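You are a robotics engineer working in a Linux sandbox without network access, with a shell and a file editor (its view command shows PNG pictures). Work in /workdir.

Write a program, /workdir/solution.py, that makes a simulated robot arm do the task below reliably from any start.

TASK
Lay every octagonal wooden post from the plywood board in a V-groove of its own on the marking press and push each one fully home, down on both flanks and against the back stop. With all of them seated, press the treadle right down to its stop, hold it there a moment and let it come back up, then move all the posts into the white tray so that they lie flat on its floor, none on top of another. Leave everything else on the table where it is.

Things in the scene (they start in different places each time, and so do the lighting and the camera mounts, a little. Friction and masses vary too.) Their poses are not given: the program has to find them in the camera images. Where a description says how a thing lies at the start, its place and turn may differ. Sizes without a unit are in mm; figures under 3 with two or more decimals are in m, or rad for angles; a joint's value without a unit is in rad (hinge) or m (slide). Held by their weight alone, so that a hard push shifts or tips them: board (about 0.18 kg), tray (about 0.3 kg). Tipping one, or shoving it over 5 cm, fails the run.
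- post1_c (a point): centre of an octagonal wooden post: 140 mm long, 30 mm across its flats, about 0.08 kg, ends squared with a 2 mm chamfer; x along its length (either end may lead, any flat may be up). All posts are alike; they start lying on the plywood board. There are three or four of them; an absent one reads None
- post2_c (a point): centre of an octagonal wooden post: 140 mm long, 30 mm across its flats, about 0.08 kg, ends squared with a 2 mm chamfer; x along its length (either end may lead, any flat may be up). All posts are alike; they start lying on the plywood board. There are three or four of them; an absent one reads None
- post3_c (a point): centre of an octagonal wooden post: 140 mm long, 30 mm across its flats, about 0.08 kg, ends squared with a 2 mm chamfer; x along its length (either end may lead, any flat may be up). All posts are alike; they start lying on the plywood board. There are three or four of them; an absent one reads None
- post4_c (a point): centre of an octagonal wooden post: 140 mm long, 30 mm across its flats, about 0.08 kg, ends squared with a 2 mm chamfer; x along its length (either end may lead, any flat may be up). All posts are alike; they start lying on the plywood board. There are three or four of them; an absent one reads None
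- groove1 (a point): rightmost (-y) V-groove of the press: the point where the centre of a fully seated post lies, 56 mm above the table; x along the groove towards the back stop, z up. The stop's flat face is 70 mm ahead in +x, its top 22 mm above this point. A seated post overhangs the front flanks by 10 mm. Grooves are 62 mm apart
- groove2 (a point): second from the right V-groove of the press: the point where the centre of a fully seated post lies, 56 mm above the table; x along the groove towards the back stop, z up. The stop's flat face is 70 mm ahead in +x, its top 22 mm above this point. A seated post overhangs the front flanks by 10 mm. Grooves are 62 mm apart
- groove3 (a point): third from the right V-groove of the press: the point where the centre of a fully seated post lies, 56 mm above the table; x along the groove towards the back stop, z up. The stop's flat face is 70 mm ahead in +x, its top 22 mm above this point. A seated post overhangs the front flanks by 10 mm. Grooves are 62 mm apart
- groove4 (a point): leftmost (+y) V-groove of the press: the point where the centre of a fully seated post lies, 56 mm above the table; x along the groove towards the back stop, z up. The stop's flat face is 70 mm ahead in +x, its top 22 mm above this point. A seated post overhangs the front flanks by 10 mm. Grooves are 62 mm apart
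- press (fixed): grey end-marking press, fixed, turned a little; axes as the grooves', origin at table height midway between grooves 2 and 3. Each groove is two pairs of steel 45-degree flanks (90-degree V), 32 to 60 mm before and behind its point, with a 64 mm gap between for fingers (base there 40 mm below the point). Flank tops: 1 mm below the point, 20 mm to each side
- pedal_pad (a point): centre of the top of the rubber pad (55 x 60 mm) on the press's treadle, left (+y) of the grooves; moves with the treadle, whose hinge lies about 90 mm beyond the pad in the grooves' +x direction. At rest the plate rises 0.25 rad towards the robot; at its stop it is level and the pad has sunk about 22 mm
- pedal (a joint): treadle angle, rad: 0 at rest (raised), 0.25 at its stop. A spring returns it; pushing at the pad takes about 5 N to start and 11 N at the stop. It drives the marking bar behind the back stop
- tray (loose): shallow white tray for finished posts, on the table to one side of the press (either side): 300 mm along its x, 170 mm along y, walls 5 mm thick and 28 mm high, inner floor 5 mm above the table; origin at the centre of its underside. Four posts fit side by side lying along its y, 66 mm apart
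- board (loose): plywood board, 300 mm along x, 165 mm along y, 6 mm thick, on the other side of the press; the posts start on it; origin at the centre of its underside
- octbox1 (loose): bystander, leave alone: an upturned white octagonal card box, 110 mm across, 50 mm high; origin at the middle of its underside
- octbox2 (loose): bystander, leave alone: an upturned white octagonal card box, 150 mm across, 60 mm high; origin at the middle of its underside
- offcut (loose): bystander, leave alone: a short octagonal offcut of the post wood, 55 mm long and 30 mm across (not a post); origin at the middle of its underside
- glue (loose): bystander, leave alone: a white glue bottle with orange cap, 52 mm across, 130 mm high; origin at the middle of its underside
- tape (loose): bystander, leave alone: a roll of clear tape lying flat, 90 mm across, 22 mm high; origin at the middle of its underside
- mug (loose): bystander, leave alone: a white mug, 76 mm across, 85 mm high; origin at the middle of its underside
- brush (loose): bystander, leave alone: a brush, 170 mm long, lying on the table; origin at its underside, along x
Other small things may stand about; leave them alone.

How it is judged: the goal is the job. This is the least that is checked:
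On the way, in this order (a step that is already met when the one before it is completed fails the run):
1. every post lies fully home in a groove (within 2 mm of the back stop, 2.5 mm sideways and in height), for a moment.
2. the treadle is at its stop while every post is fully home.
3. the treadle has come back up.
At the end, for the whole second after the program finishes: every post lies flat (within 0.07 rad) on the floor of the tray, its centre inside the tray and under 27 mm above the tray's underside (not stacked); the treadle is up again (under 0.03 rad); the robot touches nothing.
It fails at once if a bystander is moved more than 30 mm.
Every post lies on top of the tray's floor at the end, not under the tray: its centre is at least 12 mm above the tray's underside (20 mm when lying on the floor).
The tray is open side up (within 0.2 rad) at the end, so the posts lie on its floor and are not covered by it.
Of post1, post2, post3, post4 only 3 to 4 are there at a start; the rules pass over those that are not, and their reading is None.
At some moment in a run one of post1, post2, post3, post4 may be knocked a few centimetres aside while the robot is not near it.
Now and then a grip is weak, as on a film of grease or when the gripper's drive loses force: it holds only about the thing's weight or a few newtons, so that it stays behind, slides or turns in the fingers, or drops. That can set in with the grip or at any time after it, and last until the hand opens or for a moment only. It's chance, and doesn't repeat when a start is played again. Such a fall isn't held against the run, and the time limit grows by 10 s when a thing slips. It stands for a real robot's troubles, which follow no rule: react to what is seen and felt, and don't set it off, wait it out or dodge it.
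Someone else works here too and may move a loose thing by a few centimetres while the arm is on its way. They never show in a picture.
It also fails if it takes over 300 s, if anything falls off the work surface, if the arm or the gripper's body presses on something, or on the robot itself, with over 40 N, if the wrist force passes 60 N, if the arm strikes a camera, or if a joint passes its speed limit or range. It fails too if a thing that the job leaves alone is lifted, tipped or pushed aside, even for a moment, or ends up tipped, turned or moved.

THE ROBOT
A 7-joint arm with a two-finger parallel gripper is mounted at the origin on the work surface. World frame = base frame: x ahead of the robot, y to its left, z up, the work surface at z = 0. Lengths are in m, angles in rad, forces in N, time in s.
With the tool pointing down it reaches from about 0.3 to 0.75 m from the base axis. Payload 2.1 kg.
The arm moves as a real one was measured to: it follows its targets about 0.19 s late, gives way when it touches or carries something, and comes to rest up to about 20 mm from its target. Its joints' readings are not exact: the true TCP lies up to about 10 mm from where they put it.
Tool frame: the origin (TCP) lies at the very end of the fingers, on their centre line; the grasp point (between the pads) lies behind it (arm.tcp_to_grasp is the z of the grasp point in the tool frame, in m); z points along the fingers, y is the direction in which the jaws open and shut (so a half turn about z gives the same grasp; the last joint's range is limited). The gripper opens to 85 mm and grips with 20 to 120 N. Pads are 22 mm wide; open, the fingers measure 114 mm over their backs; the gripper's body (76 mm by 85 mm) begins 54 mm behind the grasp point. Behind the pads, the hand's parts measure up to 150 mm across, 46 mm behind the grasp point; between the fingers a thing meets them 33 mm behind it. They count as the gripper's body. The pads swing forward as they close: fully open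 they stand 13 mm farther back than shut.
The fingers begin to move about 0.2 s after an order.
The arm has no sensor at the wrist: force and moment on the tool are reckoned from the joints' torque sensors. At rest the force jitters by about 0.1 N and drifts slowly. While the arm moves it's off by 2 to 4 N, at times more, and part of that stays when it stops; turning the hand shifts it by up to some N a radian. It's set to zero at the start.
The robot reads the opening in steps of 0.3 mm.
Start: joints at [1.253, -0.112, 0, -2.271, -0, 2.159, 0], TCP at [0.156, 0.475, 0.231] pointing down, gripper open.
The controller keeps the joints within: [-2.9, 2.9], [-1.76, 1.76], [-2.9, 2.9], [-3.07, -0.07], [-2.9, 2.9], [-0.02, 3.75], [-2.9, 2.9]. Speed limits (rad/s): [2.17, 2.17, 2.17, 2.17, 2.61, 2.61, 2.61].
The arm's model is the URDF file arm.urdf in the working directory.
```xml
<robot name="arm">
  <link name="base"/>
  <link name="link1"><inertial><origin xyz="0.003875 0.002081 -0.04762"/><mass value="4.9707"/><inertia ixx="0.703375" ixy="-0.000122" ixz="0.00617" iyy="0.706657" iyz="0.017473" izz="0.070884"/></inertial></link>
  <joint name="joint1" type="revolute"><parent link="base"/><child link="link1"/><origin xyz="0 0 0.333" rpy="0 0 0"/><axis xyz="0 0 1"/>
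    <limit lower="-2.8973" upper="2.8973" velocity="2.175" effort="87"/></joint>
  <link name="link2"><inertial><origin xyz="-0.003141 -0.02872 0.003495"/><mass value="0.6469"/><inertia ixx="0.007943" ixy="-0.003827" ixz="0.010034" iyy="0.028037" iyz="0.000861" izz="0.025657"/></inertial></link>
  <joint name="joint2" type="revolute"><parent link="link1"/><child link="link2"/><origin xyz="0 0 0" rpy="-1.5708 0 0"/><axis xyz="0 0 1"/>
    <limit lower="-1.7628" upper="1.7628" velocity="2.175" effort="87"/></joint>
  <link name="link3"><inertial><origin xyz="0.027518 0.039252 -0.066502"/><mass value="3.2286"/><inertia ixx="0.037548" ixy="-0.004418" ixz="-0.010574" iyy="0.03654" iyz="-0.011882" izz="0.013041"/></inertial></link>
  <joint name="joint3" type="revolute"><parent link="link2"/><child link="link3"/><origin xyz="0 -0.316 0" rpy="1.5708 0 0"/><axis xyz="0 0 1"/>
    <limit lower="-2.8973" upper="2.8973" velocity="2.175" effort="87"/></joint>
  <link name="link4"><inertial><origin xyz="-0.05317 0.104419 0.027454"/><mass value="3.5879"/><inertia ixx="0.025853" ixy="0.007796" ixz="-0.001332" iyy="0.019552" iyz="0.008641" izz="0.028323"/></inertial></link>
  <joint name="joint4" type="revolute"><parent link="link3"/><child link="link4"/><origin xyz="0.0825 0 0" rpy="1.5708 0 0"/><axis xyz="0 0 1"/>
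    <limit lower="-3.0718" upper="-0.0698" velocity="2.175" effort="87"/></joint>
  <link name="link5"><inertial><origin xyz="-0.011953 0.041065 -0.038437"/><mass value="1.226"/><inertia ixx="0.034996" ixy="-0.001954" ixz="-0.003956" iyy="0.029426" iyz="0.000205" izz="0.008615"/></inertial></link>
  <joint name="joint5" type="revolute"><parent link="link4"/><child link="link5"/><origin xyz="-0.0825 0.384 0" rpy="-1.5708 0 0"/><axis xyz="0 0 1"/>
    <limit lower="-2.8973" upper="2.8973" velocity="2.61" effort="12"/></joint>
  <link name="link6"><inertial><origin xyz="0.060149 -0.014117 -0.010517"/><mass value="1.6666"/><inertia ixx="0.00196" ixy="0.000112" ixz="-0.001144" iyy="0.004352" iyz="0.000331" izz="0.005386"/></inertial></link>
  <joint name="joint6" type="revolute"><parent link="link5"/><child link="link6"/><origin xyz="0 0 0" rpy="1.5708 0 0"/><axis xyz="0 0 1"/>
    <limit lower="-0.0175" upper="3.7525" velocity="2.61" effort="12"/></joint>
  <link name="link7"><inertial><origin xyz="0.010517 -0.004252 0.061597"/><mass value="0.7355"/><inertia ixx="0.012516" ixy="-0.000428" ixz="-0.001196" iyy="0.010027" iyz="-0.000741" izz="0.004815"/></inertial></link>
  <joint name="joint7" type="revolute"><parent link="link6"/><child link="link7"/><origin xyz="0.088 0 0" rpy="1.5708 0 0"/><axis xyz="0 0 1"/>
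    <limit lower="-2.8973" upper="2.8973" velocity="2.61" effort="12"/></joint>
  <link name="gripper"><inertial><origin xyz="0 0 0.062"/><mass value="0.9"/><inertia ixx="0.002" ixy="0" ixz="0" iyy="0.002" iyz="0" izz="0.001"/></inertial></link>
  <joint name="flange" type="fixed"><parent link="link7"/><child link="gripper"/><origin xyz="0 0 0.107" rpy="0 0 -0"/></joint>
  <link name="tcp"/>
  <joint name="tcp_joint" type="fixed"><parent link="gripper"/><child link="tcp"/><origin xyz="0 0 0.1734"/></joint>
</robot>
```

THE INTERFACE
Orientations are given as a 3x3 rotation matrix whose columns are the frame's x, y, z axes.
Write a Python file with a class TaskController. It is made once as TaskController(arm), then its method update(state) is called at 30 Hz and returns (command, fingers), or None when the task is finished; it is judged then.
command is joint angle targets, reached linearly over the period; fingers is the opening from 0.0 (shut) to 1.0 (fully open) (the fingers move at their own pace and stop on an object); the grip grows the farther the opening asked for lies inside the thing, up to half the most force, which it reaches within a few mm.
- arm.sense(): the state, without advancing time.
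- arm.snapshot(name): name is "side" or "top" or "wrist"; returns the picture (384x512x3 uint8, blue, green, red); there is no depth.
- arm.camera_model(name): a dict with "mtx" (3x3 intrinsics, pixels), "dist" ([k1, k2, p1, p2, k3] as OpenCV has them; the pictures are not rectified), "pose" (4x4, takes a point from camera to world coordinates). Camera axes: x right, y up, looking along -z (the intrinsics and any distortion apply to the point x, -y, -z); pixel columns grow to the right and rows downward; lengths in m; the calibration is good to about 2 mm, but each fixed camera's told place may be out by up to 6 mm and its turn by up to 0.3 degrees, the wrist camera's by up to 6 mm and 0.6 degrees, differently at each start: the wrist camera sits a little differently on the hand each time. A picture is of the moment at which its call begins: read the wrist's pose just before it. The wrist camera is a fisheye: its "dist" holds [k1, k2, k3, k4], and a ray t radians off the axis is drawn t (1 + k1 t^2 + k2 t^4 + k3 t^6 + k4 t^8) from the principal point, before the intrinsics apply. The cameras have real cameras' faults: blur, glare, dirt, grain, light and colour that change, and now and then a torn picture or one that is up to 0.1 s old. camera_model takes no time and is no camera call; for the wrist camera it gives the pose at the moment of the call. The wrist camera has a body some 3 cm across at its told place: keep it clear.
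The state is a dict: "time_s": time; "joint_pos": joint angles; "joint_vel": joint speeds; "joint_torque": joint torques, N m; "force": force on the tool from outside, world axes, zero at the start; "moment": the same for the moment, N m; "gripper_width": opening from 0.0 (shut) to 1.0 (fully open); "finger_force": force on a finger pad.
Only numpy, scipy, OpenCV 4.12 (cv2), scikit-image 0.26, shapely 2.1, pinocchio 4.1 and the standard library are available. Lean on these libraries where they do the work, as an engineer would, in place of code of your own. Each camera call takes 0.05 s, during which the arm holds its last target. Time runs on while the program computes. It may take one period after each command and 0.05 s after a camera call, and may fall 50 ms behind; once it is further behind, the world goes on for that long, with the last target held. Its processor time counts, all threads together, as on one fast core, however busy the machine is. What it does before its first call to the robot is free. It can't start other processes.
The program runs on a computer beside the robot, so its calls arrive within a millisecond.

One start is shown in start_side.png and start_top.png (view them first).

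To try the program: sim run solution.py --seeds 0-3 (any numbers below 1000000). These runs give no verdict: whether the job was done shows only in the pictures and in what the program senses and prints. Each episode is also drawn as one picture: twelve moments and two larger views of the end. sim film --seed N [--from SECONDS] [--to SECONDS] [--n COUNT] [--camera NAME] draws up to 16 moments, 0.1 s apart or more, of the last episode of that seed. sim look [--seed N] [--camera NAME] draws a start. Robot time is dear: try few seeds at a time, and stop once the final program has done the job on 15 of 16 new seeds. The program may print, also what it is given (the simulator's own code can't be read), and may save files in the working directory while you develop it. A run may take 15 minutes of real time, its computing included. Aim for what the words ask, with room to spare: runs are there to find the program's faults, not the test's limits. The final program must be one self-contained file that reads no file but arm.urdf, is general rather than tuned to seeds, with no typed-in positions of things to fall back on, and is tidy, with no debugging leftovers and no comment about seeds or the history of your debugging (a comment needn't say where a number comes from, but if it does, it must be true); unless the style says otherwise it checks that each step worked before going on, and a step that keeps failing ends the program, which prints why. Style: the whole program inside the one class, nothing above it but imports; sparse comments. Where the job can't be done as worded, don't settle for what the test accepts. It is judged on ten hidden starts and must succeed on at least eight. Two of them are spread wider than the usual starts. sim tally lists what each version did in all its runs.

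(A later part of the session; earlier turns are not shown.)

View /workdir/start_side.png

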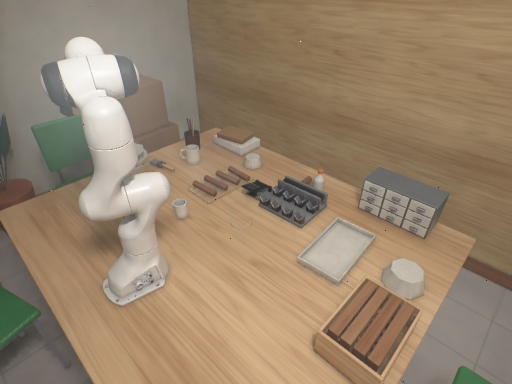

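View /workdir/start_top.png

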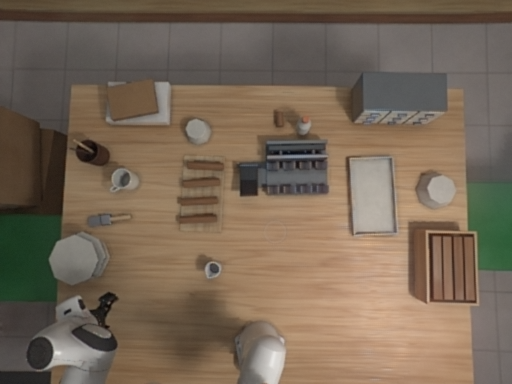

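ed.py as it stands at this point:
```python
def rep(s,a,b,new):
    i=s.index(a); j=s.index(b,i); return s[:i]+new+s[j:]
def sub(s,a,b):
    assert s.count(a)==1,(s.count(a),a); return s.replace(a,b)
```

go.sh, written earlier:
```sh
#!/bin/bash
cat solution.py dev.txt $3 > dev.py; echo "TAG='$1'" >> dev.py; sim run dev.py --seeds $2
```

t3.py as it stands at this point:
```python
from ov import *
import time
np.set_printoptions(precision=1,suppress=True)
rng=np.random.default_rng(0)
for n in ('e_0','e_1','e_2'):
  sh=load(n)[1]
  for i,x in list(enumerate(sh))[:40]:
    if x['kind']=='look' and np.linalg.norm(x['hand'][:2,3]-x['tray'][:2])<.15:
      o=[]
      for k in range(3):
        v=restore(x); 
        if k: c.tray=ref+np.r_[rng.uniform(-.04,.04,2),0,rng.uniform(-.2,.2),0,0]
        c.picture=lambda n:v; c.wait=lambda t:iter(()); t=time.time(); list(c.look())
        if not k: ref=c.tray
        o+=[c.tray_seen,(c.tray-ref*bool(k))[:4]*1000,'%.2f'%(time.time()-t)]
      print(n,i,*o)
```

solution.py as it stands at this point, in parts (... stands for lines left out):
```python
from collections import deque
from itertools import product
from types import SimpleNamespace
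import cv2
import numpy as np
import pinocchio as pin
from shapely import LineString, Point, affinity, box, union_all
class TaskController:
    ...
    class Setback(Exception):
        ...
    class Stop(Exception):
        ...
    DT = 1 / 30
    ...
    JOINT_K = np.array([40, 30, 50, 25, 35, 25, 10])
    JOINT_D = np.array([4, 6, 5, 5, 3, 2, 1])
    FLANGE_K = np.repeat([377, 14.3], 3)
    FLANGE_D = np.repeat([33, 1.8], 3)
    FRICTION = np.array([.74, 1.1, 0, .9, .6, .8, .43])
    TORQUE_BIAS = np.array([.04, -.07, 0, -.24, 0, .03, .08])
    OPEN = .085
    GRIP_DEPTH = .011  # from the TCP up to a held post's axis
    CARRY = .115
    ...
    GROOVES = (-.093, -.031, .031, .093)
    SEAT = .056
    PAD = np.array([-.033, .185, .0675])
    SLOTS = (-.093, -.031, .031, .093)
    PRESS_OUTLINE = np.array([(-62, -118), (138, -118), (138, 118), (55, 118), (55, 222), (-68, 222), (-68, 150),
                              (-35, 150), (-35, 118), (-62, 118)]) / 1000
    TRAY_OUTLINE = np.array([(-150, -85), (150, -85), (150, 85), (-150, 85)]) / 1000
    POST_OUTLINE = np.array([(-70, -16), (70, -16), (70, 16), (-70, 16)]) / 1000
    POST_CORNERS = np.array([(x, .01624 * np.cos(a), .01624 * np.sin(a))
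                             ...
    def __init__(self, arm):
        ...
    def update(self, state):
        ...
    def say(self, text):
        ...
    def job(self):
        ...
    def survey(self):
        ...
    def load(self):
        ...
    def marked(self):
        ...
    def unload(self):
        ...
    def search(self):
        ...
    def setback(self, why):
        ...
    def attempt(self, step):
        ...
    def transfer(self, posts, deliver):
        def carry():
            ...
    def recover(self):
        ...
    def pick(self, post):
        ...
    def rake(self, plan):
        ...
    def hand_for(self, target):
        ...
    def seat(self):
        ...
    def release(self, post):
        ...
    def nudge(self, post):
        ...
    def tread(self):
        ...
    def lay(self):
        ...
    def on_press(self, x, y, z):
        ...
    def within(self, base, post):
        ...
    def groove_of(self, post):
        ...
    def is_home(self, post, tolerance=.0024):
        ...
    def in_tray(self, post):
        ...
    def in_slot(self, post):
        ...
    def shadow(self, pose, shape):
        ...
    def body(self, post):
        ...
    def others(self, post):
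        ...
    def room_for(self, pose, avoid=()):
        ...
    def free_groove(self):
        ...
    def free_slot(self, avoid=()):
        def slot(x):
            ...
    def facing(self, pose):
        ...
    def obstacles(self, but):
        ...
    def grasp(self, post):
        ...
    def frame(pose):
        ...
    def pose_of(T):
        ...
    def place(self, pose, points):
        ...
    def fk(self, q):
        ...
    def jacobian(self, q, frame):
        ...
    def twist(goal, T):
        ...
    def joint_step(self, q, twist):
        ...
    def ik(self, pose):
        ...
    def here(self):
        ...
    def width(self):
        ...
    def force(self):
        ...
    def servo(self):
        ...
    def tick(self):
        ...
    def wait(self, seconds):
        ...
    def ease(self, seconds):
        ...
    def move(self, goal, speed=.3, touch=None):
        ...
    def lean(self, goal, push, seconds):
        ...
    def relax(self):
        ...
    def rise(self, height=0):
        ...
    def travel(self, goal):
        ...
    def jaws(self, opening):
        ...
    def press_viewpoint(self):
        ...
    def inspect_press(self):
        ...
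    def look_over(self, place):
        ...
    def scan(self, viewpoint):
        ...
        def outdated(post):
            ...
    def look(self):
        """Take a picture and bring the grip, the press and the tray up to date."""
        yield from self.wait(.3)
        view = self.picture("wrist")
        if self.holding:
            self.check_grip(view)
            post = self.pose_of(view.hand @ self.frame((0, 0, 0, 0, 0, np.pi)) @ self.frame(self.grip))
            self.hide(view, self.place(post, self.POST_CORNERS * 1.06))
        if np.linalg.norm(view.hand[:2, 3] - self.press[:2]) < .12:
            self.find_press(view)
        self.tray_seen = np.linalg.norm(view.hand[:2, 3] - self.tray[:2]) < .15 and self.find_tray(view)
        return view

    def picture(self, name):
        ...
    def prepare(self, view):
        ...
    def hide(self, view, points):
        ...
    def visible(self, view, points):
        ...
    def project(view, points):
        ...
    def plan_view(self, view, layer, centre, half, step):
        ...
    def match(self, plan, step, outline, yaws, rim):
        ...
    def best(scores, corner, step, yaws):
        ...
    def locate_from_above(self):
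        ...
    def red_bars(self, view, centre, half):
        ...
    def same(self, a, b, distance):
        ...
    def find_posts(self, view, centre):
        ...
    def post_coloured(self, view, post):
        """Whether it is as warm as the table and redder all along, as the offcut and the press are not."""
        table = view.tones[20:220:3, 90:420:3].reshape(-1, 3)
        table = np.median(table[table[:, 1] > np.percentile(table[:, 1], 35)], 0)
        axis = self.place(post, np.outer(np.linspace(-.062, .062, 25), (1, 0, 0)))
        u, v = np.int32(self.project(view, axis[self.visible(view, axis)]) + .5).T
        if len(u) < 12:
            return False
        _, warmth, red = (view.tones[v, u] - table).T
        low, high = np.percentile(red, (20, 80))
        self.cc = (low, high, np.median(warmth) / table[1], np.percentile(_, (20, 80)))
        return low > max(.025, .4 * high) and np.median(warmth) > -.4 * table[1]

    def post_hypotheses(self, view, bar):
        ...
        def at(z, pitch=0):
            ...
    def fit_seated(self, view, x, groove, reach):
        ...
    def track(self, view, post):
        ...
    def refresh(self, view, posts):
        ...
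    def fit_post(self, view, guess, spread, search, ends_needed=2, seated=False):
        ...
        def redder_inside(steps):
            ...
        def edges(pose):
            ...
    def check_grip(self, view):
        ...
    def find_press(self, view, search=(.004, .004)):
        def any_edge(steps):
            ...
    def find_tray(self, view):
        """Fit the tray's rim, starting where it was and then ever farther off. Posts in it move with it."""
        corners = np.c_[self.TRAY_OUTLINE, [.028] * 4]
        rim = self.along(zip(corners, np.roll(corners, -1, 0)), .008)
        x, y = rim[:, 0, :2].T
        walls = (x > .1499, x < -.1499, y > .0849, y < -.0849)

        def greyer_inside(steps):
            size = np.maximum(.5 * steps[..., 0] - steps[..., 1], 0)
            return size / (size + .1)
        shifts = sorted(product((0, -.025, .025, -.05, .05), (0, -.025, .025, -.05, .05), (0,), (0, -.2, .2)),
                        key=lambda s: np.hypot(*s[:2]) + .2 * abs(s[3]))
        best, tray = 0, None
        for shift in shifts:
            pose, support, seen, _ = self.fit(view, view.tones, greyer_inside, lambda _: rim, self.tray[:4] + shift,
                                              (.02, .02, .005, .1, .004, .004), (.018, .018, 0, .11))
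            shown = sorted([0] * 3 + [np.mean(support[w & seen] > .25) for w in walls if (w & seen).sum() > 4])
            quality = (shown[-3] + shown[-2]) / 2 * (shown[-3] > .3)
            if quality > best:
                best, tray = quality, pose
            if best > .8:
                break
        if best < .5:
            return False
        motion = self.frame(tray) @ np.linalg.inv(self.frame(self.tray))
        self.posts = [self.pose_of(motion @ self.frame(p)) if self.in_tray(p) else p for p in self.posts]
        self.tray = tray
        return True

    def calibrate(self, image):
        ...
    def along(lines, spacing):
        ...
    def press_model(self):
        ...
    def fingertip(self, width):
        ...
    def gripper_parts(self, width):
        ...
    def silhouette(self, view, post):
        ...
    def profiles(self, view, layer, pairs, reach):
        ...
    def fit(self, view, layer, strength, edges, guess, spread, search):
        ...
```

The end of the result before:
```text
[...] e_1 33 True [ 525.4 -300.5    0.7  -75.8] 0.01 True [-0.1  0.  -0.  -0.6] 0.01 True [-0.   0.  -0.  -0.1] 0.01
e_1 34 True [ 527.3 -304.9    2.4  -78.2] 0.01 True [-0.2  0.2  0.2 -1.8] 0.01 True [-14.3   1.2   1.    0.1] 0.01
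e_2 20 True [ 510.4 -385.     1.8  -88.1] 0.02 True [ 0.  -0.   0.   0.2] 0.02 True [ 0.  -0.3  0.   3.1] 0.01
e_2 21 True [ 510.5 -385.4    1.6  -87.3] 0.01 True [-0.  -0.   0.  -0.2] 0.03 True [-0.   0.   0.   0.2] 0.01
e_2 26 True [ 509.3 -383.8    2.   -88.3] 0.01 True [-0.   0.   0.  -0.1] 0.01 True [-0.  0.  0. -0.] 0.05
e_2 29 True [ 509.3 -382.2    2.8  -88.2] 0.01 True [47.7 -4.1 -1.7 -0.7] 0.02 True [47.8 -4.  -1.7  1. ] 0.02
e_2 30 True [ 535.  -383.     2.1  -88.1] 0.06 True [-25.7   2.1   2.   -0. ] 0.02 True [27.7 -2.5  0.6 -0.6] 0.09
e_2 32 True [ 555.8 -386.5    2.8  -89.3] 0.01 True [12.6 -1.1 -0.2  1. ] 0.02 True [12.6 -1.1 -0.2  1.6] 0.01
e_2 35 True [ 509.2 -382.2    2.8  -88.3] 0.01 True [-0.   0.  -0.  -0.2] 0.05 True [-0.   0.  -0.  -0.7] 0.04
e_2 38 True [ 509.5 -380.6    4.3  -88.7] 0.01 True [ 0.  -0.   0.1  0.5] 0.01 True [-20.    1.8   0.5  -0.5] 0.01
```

```bash
cd /workdir; python3 - <<'E'
from ed import *
s=open('solution.py').read()
s=rep(s,"            shown = sorted(","            if quality > best",'''            shown = [np.sum(support[wall] > .45) / max(np.sum(wall & seen), 5) for wall in walls]
            quality = min(shown[0], shown[1], max(shown[2:]))
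''')
s=sub(s,"if best < .5:","if best < .45:")
s=sub(s,"            if best > .8:\n","            if best > .75:\n")
s=sub(s,"        if best < .45:","        self.tq=best\n        if best < .45:")
open('solution.py','w').write(s)
E
sed -i "s/'%.2f'%(time.time()-t)/'%.2f q%.2f'%(time.time()-t,c.tq)/" t3.py; python3 t3.py
```

```text
e_0 6 False [ 390. -310.    0.    0.] 0.40 q0.00 False [  11.   -18.4    0.  -183.6] 0.02 q0.00 False [-38.7  25.1   0.  165.1] 0.44 q0.03
e_0 21 True [ 395.5 -332.     1.6   -4.3] 0.02 q1.00 True [-0.  -0.  -0.  -0.4] 0.01 q1.00 True [-0.   0.  -0.  -1.2] 0.03 q1.00
e_0 24 True [ 395.4 -330.6    1.2   -5.2] 0.01 q1.00 True [0.  0.  0.  0.1] 0.04 q1.00 True [-0.   0.  -0.   0.1] 0.06 q1.00
e_0 27 True [ 395.5 -329.     1.2   -4. ] 0.01 q1.00 True [ 0.  -0.3  0.  -3.2] 0.01 q1.00 True [-0. -0. -0. -0.] 0.04 q1.00
e_0 30 True [ 395.4 -327.5    1.4   -4.6] 0.01 q1.00 True [-0.  -0.2  0.   1.9] 0.01 q1.00 True [ 0.   0.  -0.   0.4] 0.04 q1.00
e_0 31 True [ 395.8 -331.3    1.4   -6. ] 0.01 q1.00 True [ 0.  -0.  -0.  -0.2] 0.01 q1.00 True [ 0.  -0.  -0.   0.1] 0.01 q1.00
e_1 23 True [ 525.3 -305.7    4.7  -79.7] 0.02 q1.00 True [-0.1  0.   0.2  0.6] 0.02 q1.00 True [-0.1  0.   0.1 -0.1] 0.01 q1.00
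e_1 24 True [ 525.8 -306.4    4.1  -76.6] 0.01 q1.00 True [ 0.  -0.  -0.  -0.1] 0.01 q1.00 True [ 0.2 -0.  -0.1 -0. ] 0.02 q1.00
e_1 27 True [ 526.1 -304.7    2.9  -76.5] 0.01 q1.00 True [ 0.   0.  -0.   0.2] 0.06 q1.00 True [-0.1  0.1 -0.  -1. ] 0.01 q1.00
e_1 30 True [ 525.9 -302.6    1.6  -75.8] 0.01 q1.00 True [ 0.   0.  -0.1 -0.2] 0.02 q1.00 True [ 0.   0.  -0.  -0.5] 0.01 q1.00
e_1 33 True [ 525.4 -300.5    0.7  -75.8] 0.01 q1.00 True [-0.1  0.  -0.  -0.6] 0.01 q1.00 True [-0.   0.  -0.  -0.1] 0.01 q1.00
e_1 34 True [ 527.3 -304.9    2.4  -78.2] 0.01 q1.00 True [-0.2  0.2  0.2 -1.8] 0.01 q1.00 True [ 0.  -0.   0.   0.6] 0.03 q1.00
e_2 20 True [ 510.4 -385.     1.8  -88.1] 0.01 q1.00 True [ 0.  -0.   0.   0.2] 0.02 q1.00 True [ 0.  -0.3  0.   3.1] 0.01 q1.00
e_2 21 True [ 510.5 -385.4    1.6  -87.3] 0.01 q1.00 True [-0.  -0.   0.  -0.2] 0.02 q1.00 True [-0.   0.   0.   0.2] 0.01 q1.00
e_2 26 True [ 509.3 -383.8    2.   -88.3] 0.01 q1.00 True [-0.   0.   0.  -0.1] 0.01 q1.00 True [-0.  0.  0. -0.] 0.04 q1.00
e_2 29 True [ 509.3 -382.2    2.8  -88.2] 0.01 q1.00 True [-0.   0.1 -0.  -0.7] 0.04 q1.00 True [-0.  -0.   0.   0.5] 0.04 q1.00
e_2 30 True [ 509.3 -380.8    4.   -88.3] 0.08 q1.00 True [-0.   0.   0.1  0.3] 0.05 q1.00 True [ 0.   0.   0.1 -0.1] 0.03 q1.00
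e_2 32 True [ 509.6 -382.4    3.3  -89.1] 0.04 q1.00 True [-0.  -0.   0.1 -0.1] 0.03 q1.00 True [-0.  -0.   0.   0.4] 0.01 q1.00
e_2 35 True [ 509.2 -382.2    2.8  -88.3] 0.01 q1.00 True [-0.   0.  -0.  -0.2] 0.04 q1.00 True [-0.   0.  -0.  -0.7] 0.04 q1.00
e_2 38 True [ 509.5 -380.6    4.3  -88.7] 0.01 q1.00 True [ 0.  -0.   0.1  0.5] 0.02 q1.00 True [ 0.   0.   0.1 -0.4] 0.05 q1.00
```

```bash
cd /workdir; python3 - <<'E'
from ed import *
s=open('solution.py').read()
s=sub(s,"        self.tq=best\n","")
s=sub(s,"self.tray_seen = np.linalg.norm(view.hand[:2, 3] - self.tray[:2]) < .15 and self.find_tray(view)","self.tray_seen = (np.abs(self.within(self.tray, self.ref)[:2]) < (.19, .11)).all() and self.find_tray(view)")
s=sub(s,"        self.cc = (low, high, np.median(warmth) / table[1], np.percentile(_, (20, 80)))\n","")
open('solution.py','w').write(s)
E
./go.sh f 3-8
```

```text
seed 3: ran (141.82 s, 2.33 s of it while the program computed)
  peaks (forces smoothed over 0.04 s; joint_speed as a share of its limit): {'wrist_N': 28.09, 'joint_speed': 0.51}; upsets: ['tray was moved 25 mm at 1.8 s', 'post4 knocked at 36.8 s']
  printed:
      5.9 s  4 posts found
     10.4 s  the post slipped from the fingers
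     65.8 s  treadle down 21.9 mm under 26.8 N, the last 7 N moved it 0.3 mm
     77.2 s  the wrist camera cannot make out the tray
    115.8 s  the post slipped from the fingers
    140.1 s  done: 4 posts marked and in the tray
    saved f_2
seed 4: ran (111.12 s, 1.19 s of it while the program computed)
  peaks (forces smoothed over 0.04 s; joint_speed as a share of its limit): {'wrist_N': 28.34, 'joint_speed': 0.62}
  printed:
      6.1 s  4 posts found
     60.8 s  treadle down 21.7 mm under 29.3 N, the last 7 N moved it 0.3 mm
    109.5 s  done: 4 posts marked and in the tray
    saved f_0
seed 5: ran (118.44 s, 1.39 s of it while the program computed)
  peaks (forces smoothed over 0.04 s; joint_speed as a share of its limit): {'wrist_N': 28.42, 'joint_speed': 0.54}; upsets: ['post4 knocked at 74.6 s']
  printed:
      5.8 s  4 posts found
     60.0 s  treadle down 21.9 mm under 28.0 N, the last 7 N moved it 0.3 mm
    116.7 s  done: 4 posts marked and in the tray
    saved f_1
seed 6: stopped at 297.02 s: the program stopped with an error, or used up its computing time (297.02 s, 5.67 s of it while the program computed)
  peaks (forces smoothed over 0.04 s; joint_speed as a share of its limit): {'wrist_N': 29.29, 'joint_speed': 0.94}; upsets: ['post1 knocked at 21.8 s']
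  printed:
    Traceback (most recent call last):
      File "/workdir/dev.py", line 1043, in update
        pickle.dump((s.log,s.shots),open('d/%s_%d.pk'%(TAG,k),'wb')); open('d/%s_%d.txt'%(TAG,k),'w').write('\n'.join(s.ev)+'\n'); return None
        ~~~~~~~~~~~^^^^^^^^^^^^^^^^^^^^^^^^^^^^^^^^^^^^^^^^^^^^^^^^^
    OSError: [Errno 27] File too large
      5.5 s  4 posts found
     31.6 s  the post is not where it was
     64.0 s  treadle down 22.4 mm under 28.9 N, the last 7 N moved it 0.2 mm
     75.2 s  the wrist camera cannot make out the tray
    128.9 s  a post is missing
    153.6 s  a post is missing
    178.1 s  a post is missing
    202.8 s  a post is missing
    205.1 s  a post is missing
    230.1 s  a post is missing
    254.8 s  a post is missing
    257.0 s  a post is missing
    281.6 s  a post is missing
    297.0 s  stopped: out of time
    saved f_5
seed 7: ran (137.26 s, 1.54 s of it while the program computed)
  peaks (forces smoothed over 0.04 s; joint_speed as a share of its limit): {'wrist_N': 27.86, 'joint_speed': 0.56}; upsets: ['post2 knocked at 42.1 s']
  printed:
      5.6 s  4 posts found
     70.6 s  treadle down 23.2 mm under 27.3 N, the last 7 N moved it 0.3 mm
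     81.8 s  the wrist camera cannot make out the tray
    135.6 s  done: 4 posts marked and in the tray
    saved f_3
seed 8: ran (117.07 s, 1.39 s of it while the program computed)
  peaks (forces smoothed over 0.04 s; joint_speed as a share of its limit): {'wrist_N': 29.4, 'joint_speed': 0.6}; upsets: ['post4 knocked at 18.1 s', 'tray was moved 16 mm at 56.4 s']
  printed:
      5.6 s  4 posts found
     60.0 s  treadle down 23.3 mm under 28.2 N, the last 7 N moved it 0.2 mm
     80.7 s  the post slipped from the fingers
    115.4 s  done: 4 posts marked and in the tray
    saved f_4
seed 3 drawn, picture: /workdir/pics/film_19_3.png
seed 4 drawn, picture: /workdir/pics/film_19_4.png
seed 5 drawn, picture: /workdir/pics/film_19_5.png
seed 6 drawn, picture: /workdir/pics/film_19_6.png
seed 7 drawn, picture: /workdir/pics/film_19_7.png
seed 8 drawn, picture: /workdir/pics/film_19_8.png
6 run
```

View /workdir/pics/film_19_6.png

```bash
cd /workdir; ls -la d | tail -14; for f in 2 3; do awk '$1>70 && $1<92' d/f_$f.txt | cut -c1-190; echo; done;  awk '$1>30 && $1<62' d/f_3.txt | cut -c1-150; awk '$1>70 && $1<120' d/f_1.txt | cut -c1-150
```

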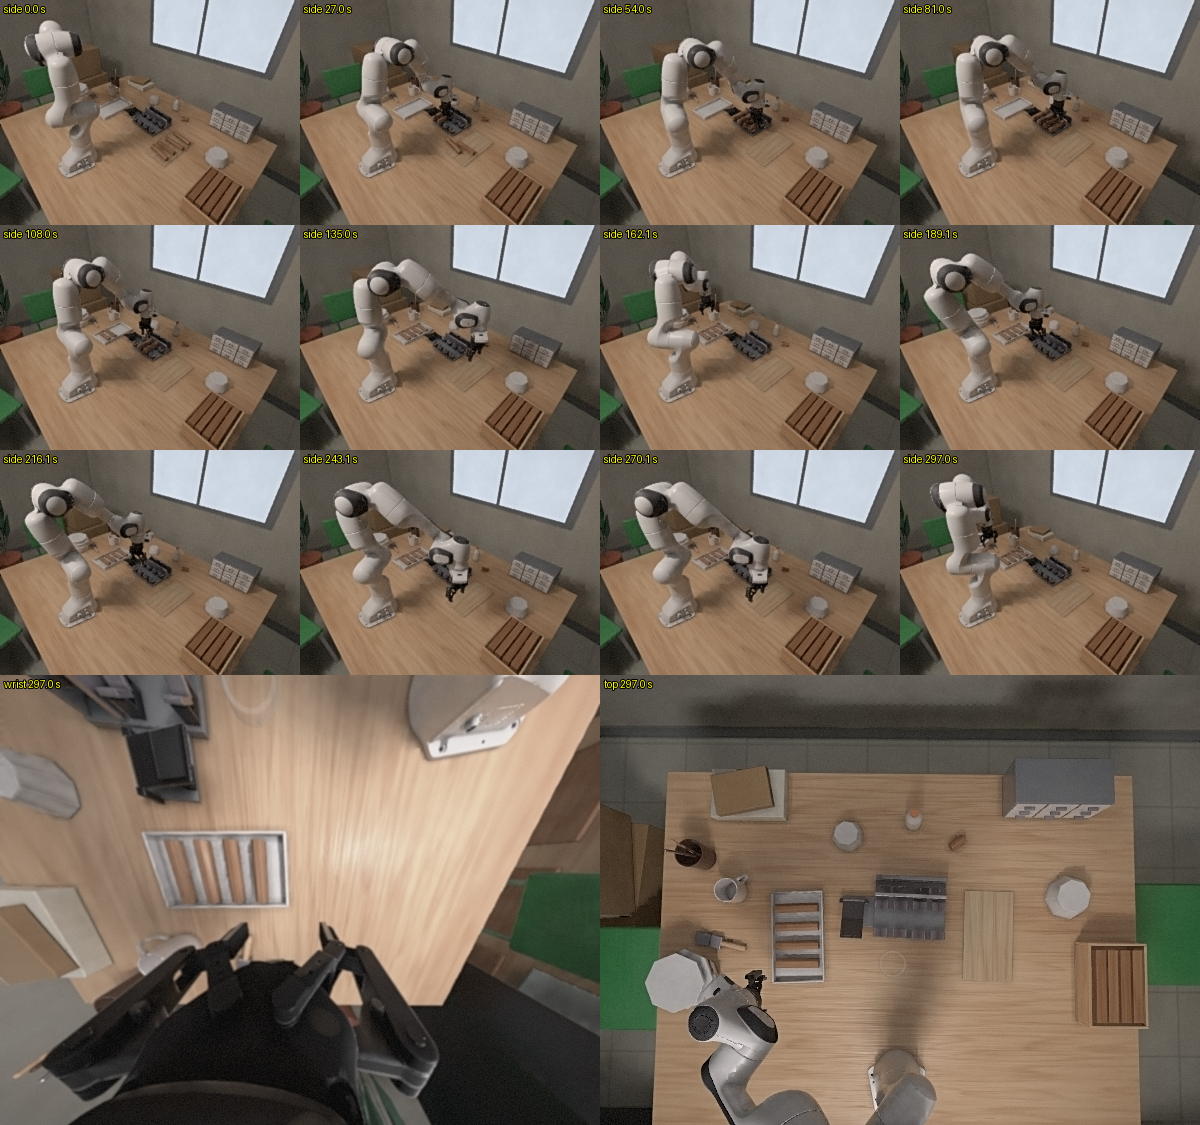

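```text
-rw-r--r-- 1 agent agent     6282 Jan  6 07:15 e_1.txt
-rw-r--r-- 1 agent agent 63419038 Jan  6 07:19 e_2.pk
-rw-r--r-- 1 agent agent    16601 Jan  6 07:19 e_2.txt
-rw-r--r-- 1 agent agent 26130033 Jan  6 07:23 f_0.pk
-rw-r--r-- 1 agent agent     5508 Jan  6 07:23 f_0.txt
-rw-r--r-- 1 agent agent 28064972 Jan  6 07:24 f_1.pk
-rw-r--r-- 1 agent agent     6104 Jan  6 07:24 f_1.txt
-rw-r--r-- 1 agent agent 32131665 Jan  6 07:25 f_2.pk
-rw-r--r-- 1 agent agent     7724 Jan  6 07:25 f_2.txt
-rw-r--r-- 1 agent agent 31453935 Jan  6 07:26 f_3.pk
-rw-r--r-- 1 agent agent     6857 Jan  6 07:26 f_3.txt
-rw-r--r-- 1 agent agent 27445486 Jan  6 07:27 f_4.pk
-rw-r--r-- 1 agent agent     6014 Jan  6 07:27 f_4.txt
-rw-r--r-- 1 agent agent 67108864 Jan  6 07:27 f_5.pk
 71.5 look#20 at [ 616.  -135.9   93.6 -130.4   -1. ] press [ 630.8  -44.9    1.2 -127.5   -0.9    1.9] tray [540. 345.   0.   0.] False grip  known 4
 71.5       groove [ 0.2  1.2  0.1  1.7 -0.1]
 71.5       groove [-0.   0.8  0.1  2.7 -0. ]
 77.2 look#22 at [ 446.3  345.3   57.9 1570.8   -0. ] press [ 630.8  -44.9    1.2 -127.5   -0.9    1.9] tray [540. 345.   0.   0.] False grip [-0.2 -0.6  9.8  0.2 -6.3] known 3
 77.2 SAY the wrist camera cannot make out the tray
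 84.2 look#23 at [ 692.6  -33.   151.3 -127.5    0. ] press [ 628.9  -43.4    1.5 -128.7   -1.6   -1.1] tray [540. 345.   0.   0.] False grip  known 3
 84.2       groove [-1.4  0.2 -0.  -1.4 -0.1] q 1.15
 84.2       groove [-0.1  0.4  0.  -1.2 -0.1] q 1.15
 84.2       groove [-0.7 -0.2  0.  -0.9 -0.2] q 1.15
 84.2       groove [-0.9 -0.3  0.  -0.7 -0.2] q 1.15
 86.7 look#24 at [ 446.3  395.3  170.  1570.8    0. ] press [ 628.9  -43.4    1.5 -128.7   -1.6   -1.1] tray [536.7 346.8   5.1 -39.8] True grip  known 4
 89.8 look#25 at [ 616.  -135.8   93.6 -129.5   -1.8] press [ 630.8  -44.9    1.1 -127.6   -1.1    2.1] tray [536.7 346.8   5.1 -39.8] False grip  known 4
 89.8       groove [ 0.2  1.4  0.1  0.9 -0.2]
 89.8       groove [-0.   0.1 -0.   0.5 -0.1]

 70.6 SAY treadle down 23.2 mm under 27.3 N, the last 7 N moved it 0.3 mm
 73.9 look#21 at [659.4 -10.  152.1 109.8   0. ] press [602.1 -36.7   2.1 109.1  -1.1  -1.5] tray [540. 355.   0.   0.] False grip  known 4
 73.9       groove [-0.3  0.5 -0.   0.6 -0.2] q 1.15
 73.9       groove [-0.4  0.2 -0.  -0.1 -0.1] q 1.15
 73.9       groove [-0.3 -0.5 -0.  -1.3 -0.2] q 1.15
 73.9       groove [-0.5 -0.  -0.  -0.5 -0.2] q 1.15
 76.1 look#22 at [ 611.7 -129.1   94.3  108.6   -1.2] press [603.3 -37.9   2.4 111.7  -1.7   2. ] tray [540. 355.   0.   0.] False grip  known 4
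 76.1       groove [ 0.4  0.8 -0.   2.8 -0.3]
 76.1       groove [ 0.3 -0.  -0.  -1.5 -0.2]
 81.8 look#24 at [ 446.2  355.4   57.9 1570.1    0. ] press [603.3 -37.9   2.4 111.7  -1.7   2. ] tray [540. 355.   0.   0.] False grip [-0.4 -0.8  9.5  1.4 -6.2] known 3
 81.8 SAY the wrist camera cannot make out the tray
 88.9 look#25 at [660.5 -11.7 152.5 111.7   0. ] press [602.1 -36.6   2.3 109.5  -1.9  -2. ] tray [540. 355.   0.   0.] False grip  known 3
 88.9       groove [-0.3  0.5 -0.   0.2 -0.2] q 1.15
 88.9       groove [-0.5  0.1  0.  -1.7 -0.1] q 1.15
 88.9       groove [-0.4 -0.3 -0.  -1.4 -0.2] q 1.15
 88.9       groove [-0.4  0.  -0.  -0.7 -0.2] q 1.15
 91.3 look#26 at [ 446.2  405.4  170.  1570.8    0. ] press [602.1 -36.6   2.3 109.5  -1.9  -2. ] tray [547.9 360.1   4.  -22.4] True grip  known 4

 31.8 look#10 at [  509.1  -298.8    58.  -1560.6    -2.4] press [601.  -36.7   3.3 111.4  -1.6  -1.3] tray [540. 355.   0.   0.] False grip  known 4
 31.8       loose [ 440.9 -309.3   21.  1665.     1.5]
 31.8       loose [ 508.3 -300.5   21.3 1582.7    3.2]
 37.1 look#12 at [599.1 -66.7  99.7 102.3   0. ] press [602.2 -37.4   3.1 111.6  -1.8   1.1] tray [540. 355.   0.   0.] False grip [-0.9 -1.4  9.2 11.
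 43.8 look#13 at [  440.9  -309.3    57.  -1476.5    -1.5] press [602.2 -37.4   3.1 111.6  -1.8   1.1] tray [540. 355.   0.   0.] False grip  known 4
 43.8       loose [ 440.3 -311.3   20.2 1671.4    2.4]
 49.0 look#15 at [ 607.4 -129.2   99.7  106.9    0. ] press [603.4 -37.7   2.2 112.9  -1.4   1.7] tray [540. 355.   0.   0.] False grip [-1.1 -1.3  8.
 54.2 look#16 at [660.6 -11.3 152.4 112.9   0. ] press [602.1 -36.5   2.2 109.6  -1.6  -2.3] tray [540. 355.   0.   0.] False grip  known 4
 54.2       groove [-0.6  0.1 -0.   0.6 -0.1] q 1.15
 54.2       groove [-0.4  0.3 -0.  -0.  -0.1] q 1.15
 54.2       loose [579.5 -70.6  58.2 108.2  -1.8] q 1.15
 54.2       groove [-0.5 -0.2  0.  -0.9 -0.2] q 1.15
 56.2 look#17 at [591.4 -69.3  94.2 108.2  -1.8] press [602.2 -37.8   3.4 113.   -2.1   1.9] tray [540. 355.   0.   0.] False grip  known 4
 56.2       groove [ 2.   0.4 -0.  -0.9 -0.2]
 56.2       groove [ 0.2 -0.  -0.  -1.8 -0.2]
 56.2       loose [579.5 -71.8  58.8 111.6  -8.6]
 60.1 look#19 at [611.2 -67.5  99.1 112.8   0. ] press [602.3 -37.5   3.2 110.4  -2.    0.3] tray [540. 355.   0.   0.] False grip [-11.9  -0.9   9.6 
 71.0 look#20 at [ 411.8  324.6   57.7 1566.     0. ] press [602.7 -49.3   2.8 -98.   -0.6  -2.1] tray [511.4 327.9   3.3 -66.3] True grip [ 0.4 -0.2 
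 76.3 look#21 at [ 605.5  -18.5   94.8 -100.7   -0.9] press [604.5 -50.4   2.6 -97.6  -0.7  -0.4] tray [511.4 327.9   3.3 -66.3] False grip  known 4
 76.3       groove [-0.2  0.   0.  -3.7 -0.2]
 76.3       groove [-0.  -0.  -0.  -2.6 -0.1]
 81.6 look#23 at [ 480.1  330.3   67.9 1496.4    0. ] press [604.5 -50.4   2.6 -97.6  -0.7  -0.4] tray [512.5 328.3   2.4 -59.6] True grip [-0.2 -0.1 
 81.6       tray [ -83.1   -9.9   19.2 1521.5   -2.5]
 87.0 look#24 at [ 601.3  -81.1   94.6 -101.4   -0.9] press [606.2 -50.8   1.4 -97.9  -0.9   2.3] tray [512.5 328.3   2.4 -59.6] False grip  known 4
 87.0       groove [-0.3  0.2 -0.   0.7  0.1]
 87.0       groove [-0.1 -0.  -0.  -2.  -0.1]
 92.5 look#26 at [ 543.   326.7   67.3 1510.2    0. ] press [606.2 -50.8   1.4 -97.9  -0.9   2.3] tray [512.5 329.7   1.1 -60. ] True grip [-0.1 -0.4 
 92.5       tray [ -29.3   -0.7   19.2 1565.9   -2.2]
 97.8 look#27 at [ 596.8 -143.3   93.2  -97.1   -0.8] press [607.9 -51.1   0.9 -96.6  -2.    0.4] tray [512.5 329.7   1.1 -60. ] False grip  known 4
 97.8       groove [-0.3 -0.5  0.  -4.5 -0. ]
103.4 look#29 at [ 604.9  324.1   65.8 1508.7    0. ] press [607.9 -51.1   0.9 -96.6  -2.    0.4] tray [512.2 331.3   0.2 -59.7] True grip [ 0.1 -0.4 
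103.4       tray [  31.3    1.1   19.2 1570.6   -2.3]
107.4 look#30 at [ 512.2  381.3  170.  1570.8    0. ] press [607.9 -51.1   0.9 -96.6  -2.    0.4] tray [511.7 329.4   1.8 -56.2] True grip  known 4
107.4       tray [   33.      0.9    20.1 -1570.2     0.6] q 0.96
107.4       loose [ 484.2  325.4   37.3 1512.3   -0.2] q 0.94
107.4       tray [ -83.6   -9.8   16.4 1527.2    0.1] q 0.92
107.4       tray [  94.6    0.7   19.1 1570.8    0.3] q 0.92
109.5 look#31 at [ 485.3  325.3   73.3 1512.3   -0.2] press [607.9 -51.1   0.9 -96.6  -2.    0.4] tray [513.5 328.6   2.1 -57.9] True grip  known 4
109.5       tray [   32.2     2.2    19.8 -1567.9     1.6]
109.5       tray [ -84.2  -10.    15.7 1523.6   -2.3]
109.5       loose [ 484.3  330.    36.8 1513.9   -0.9]
113.4 look#33 at [ 482.7  330.9   66.8 1515.5   -0. ] press [607.9 -51.1   0.9 -96.6  -2.    0.4] tray [513.3 328.7   2.2 -58.1] True grip [ -0.1   0.
113.4       tray [   32.4     0.9    19.5 -1563.8     2.8]
113.4       tray [ -84.4  -10.4   14.9 1527.5   -4.2]
116.7 look#34 at [ 513.3  378.7  170.  1570.8    0. ] press [607.9 -51.1   0.9 -96.6  -2.    0.4] tray [511.7 329.3   1.8 -56.4] True grip  known 4
116.7       tray [  33.     1.    19.8 1570.6   -0.7] q 0.96
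116.7       tray [ -26.6    0.7   22.4 1561.5   -0.7] q 0.96
116.7       tray [  93.7    0.5   21.2 1570.7   -0.4] q 0.92
116.7       tray [ -83.8   -9.8   15.9 1527.5   -0. ] q 0.85
116.7 SAY done: 4 posts marked and in the tray
```

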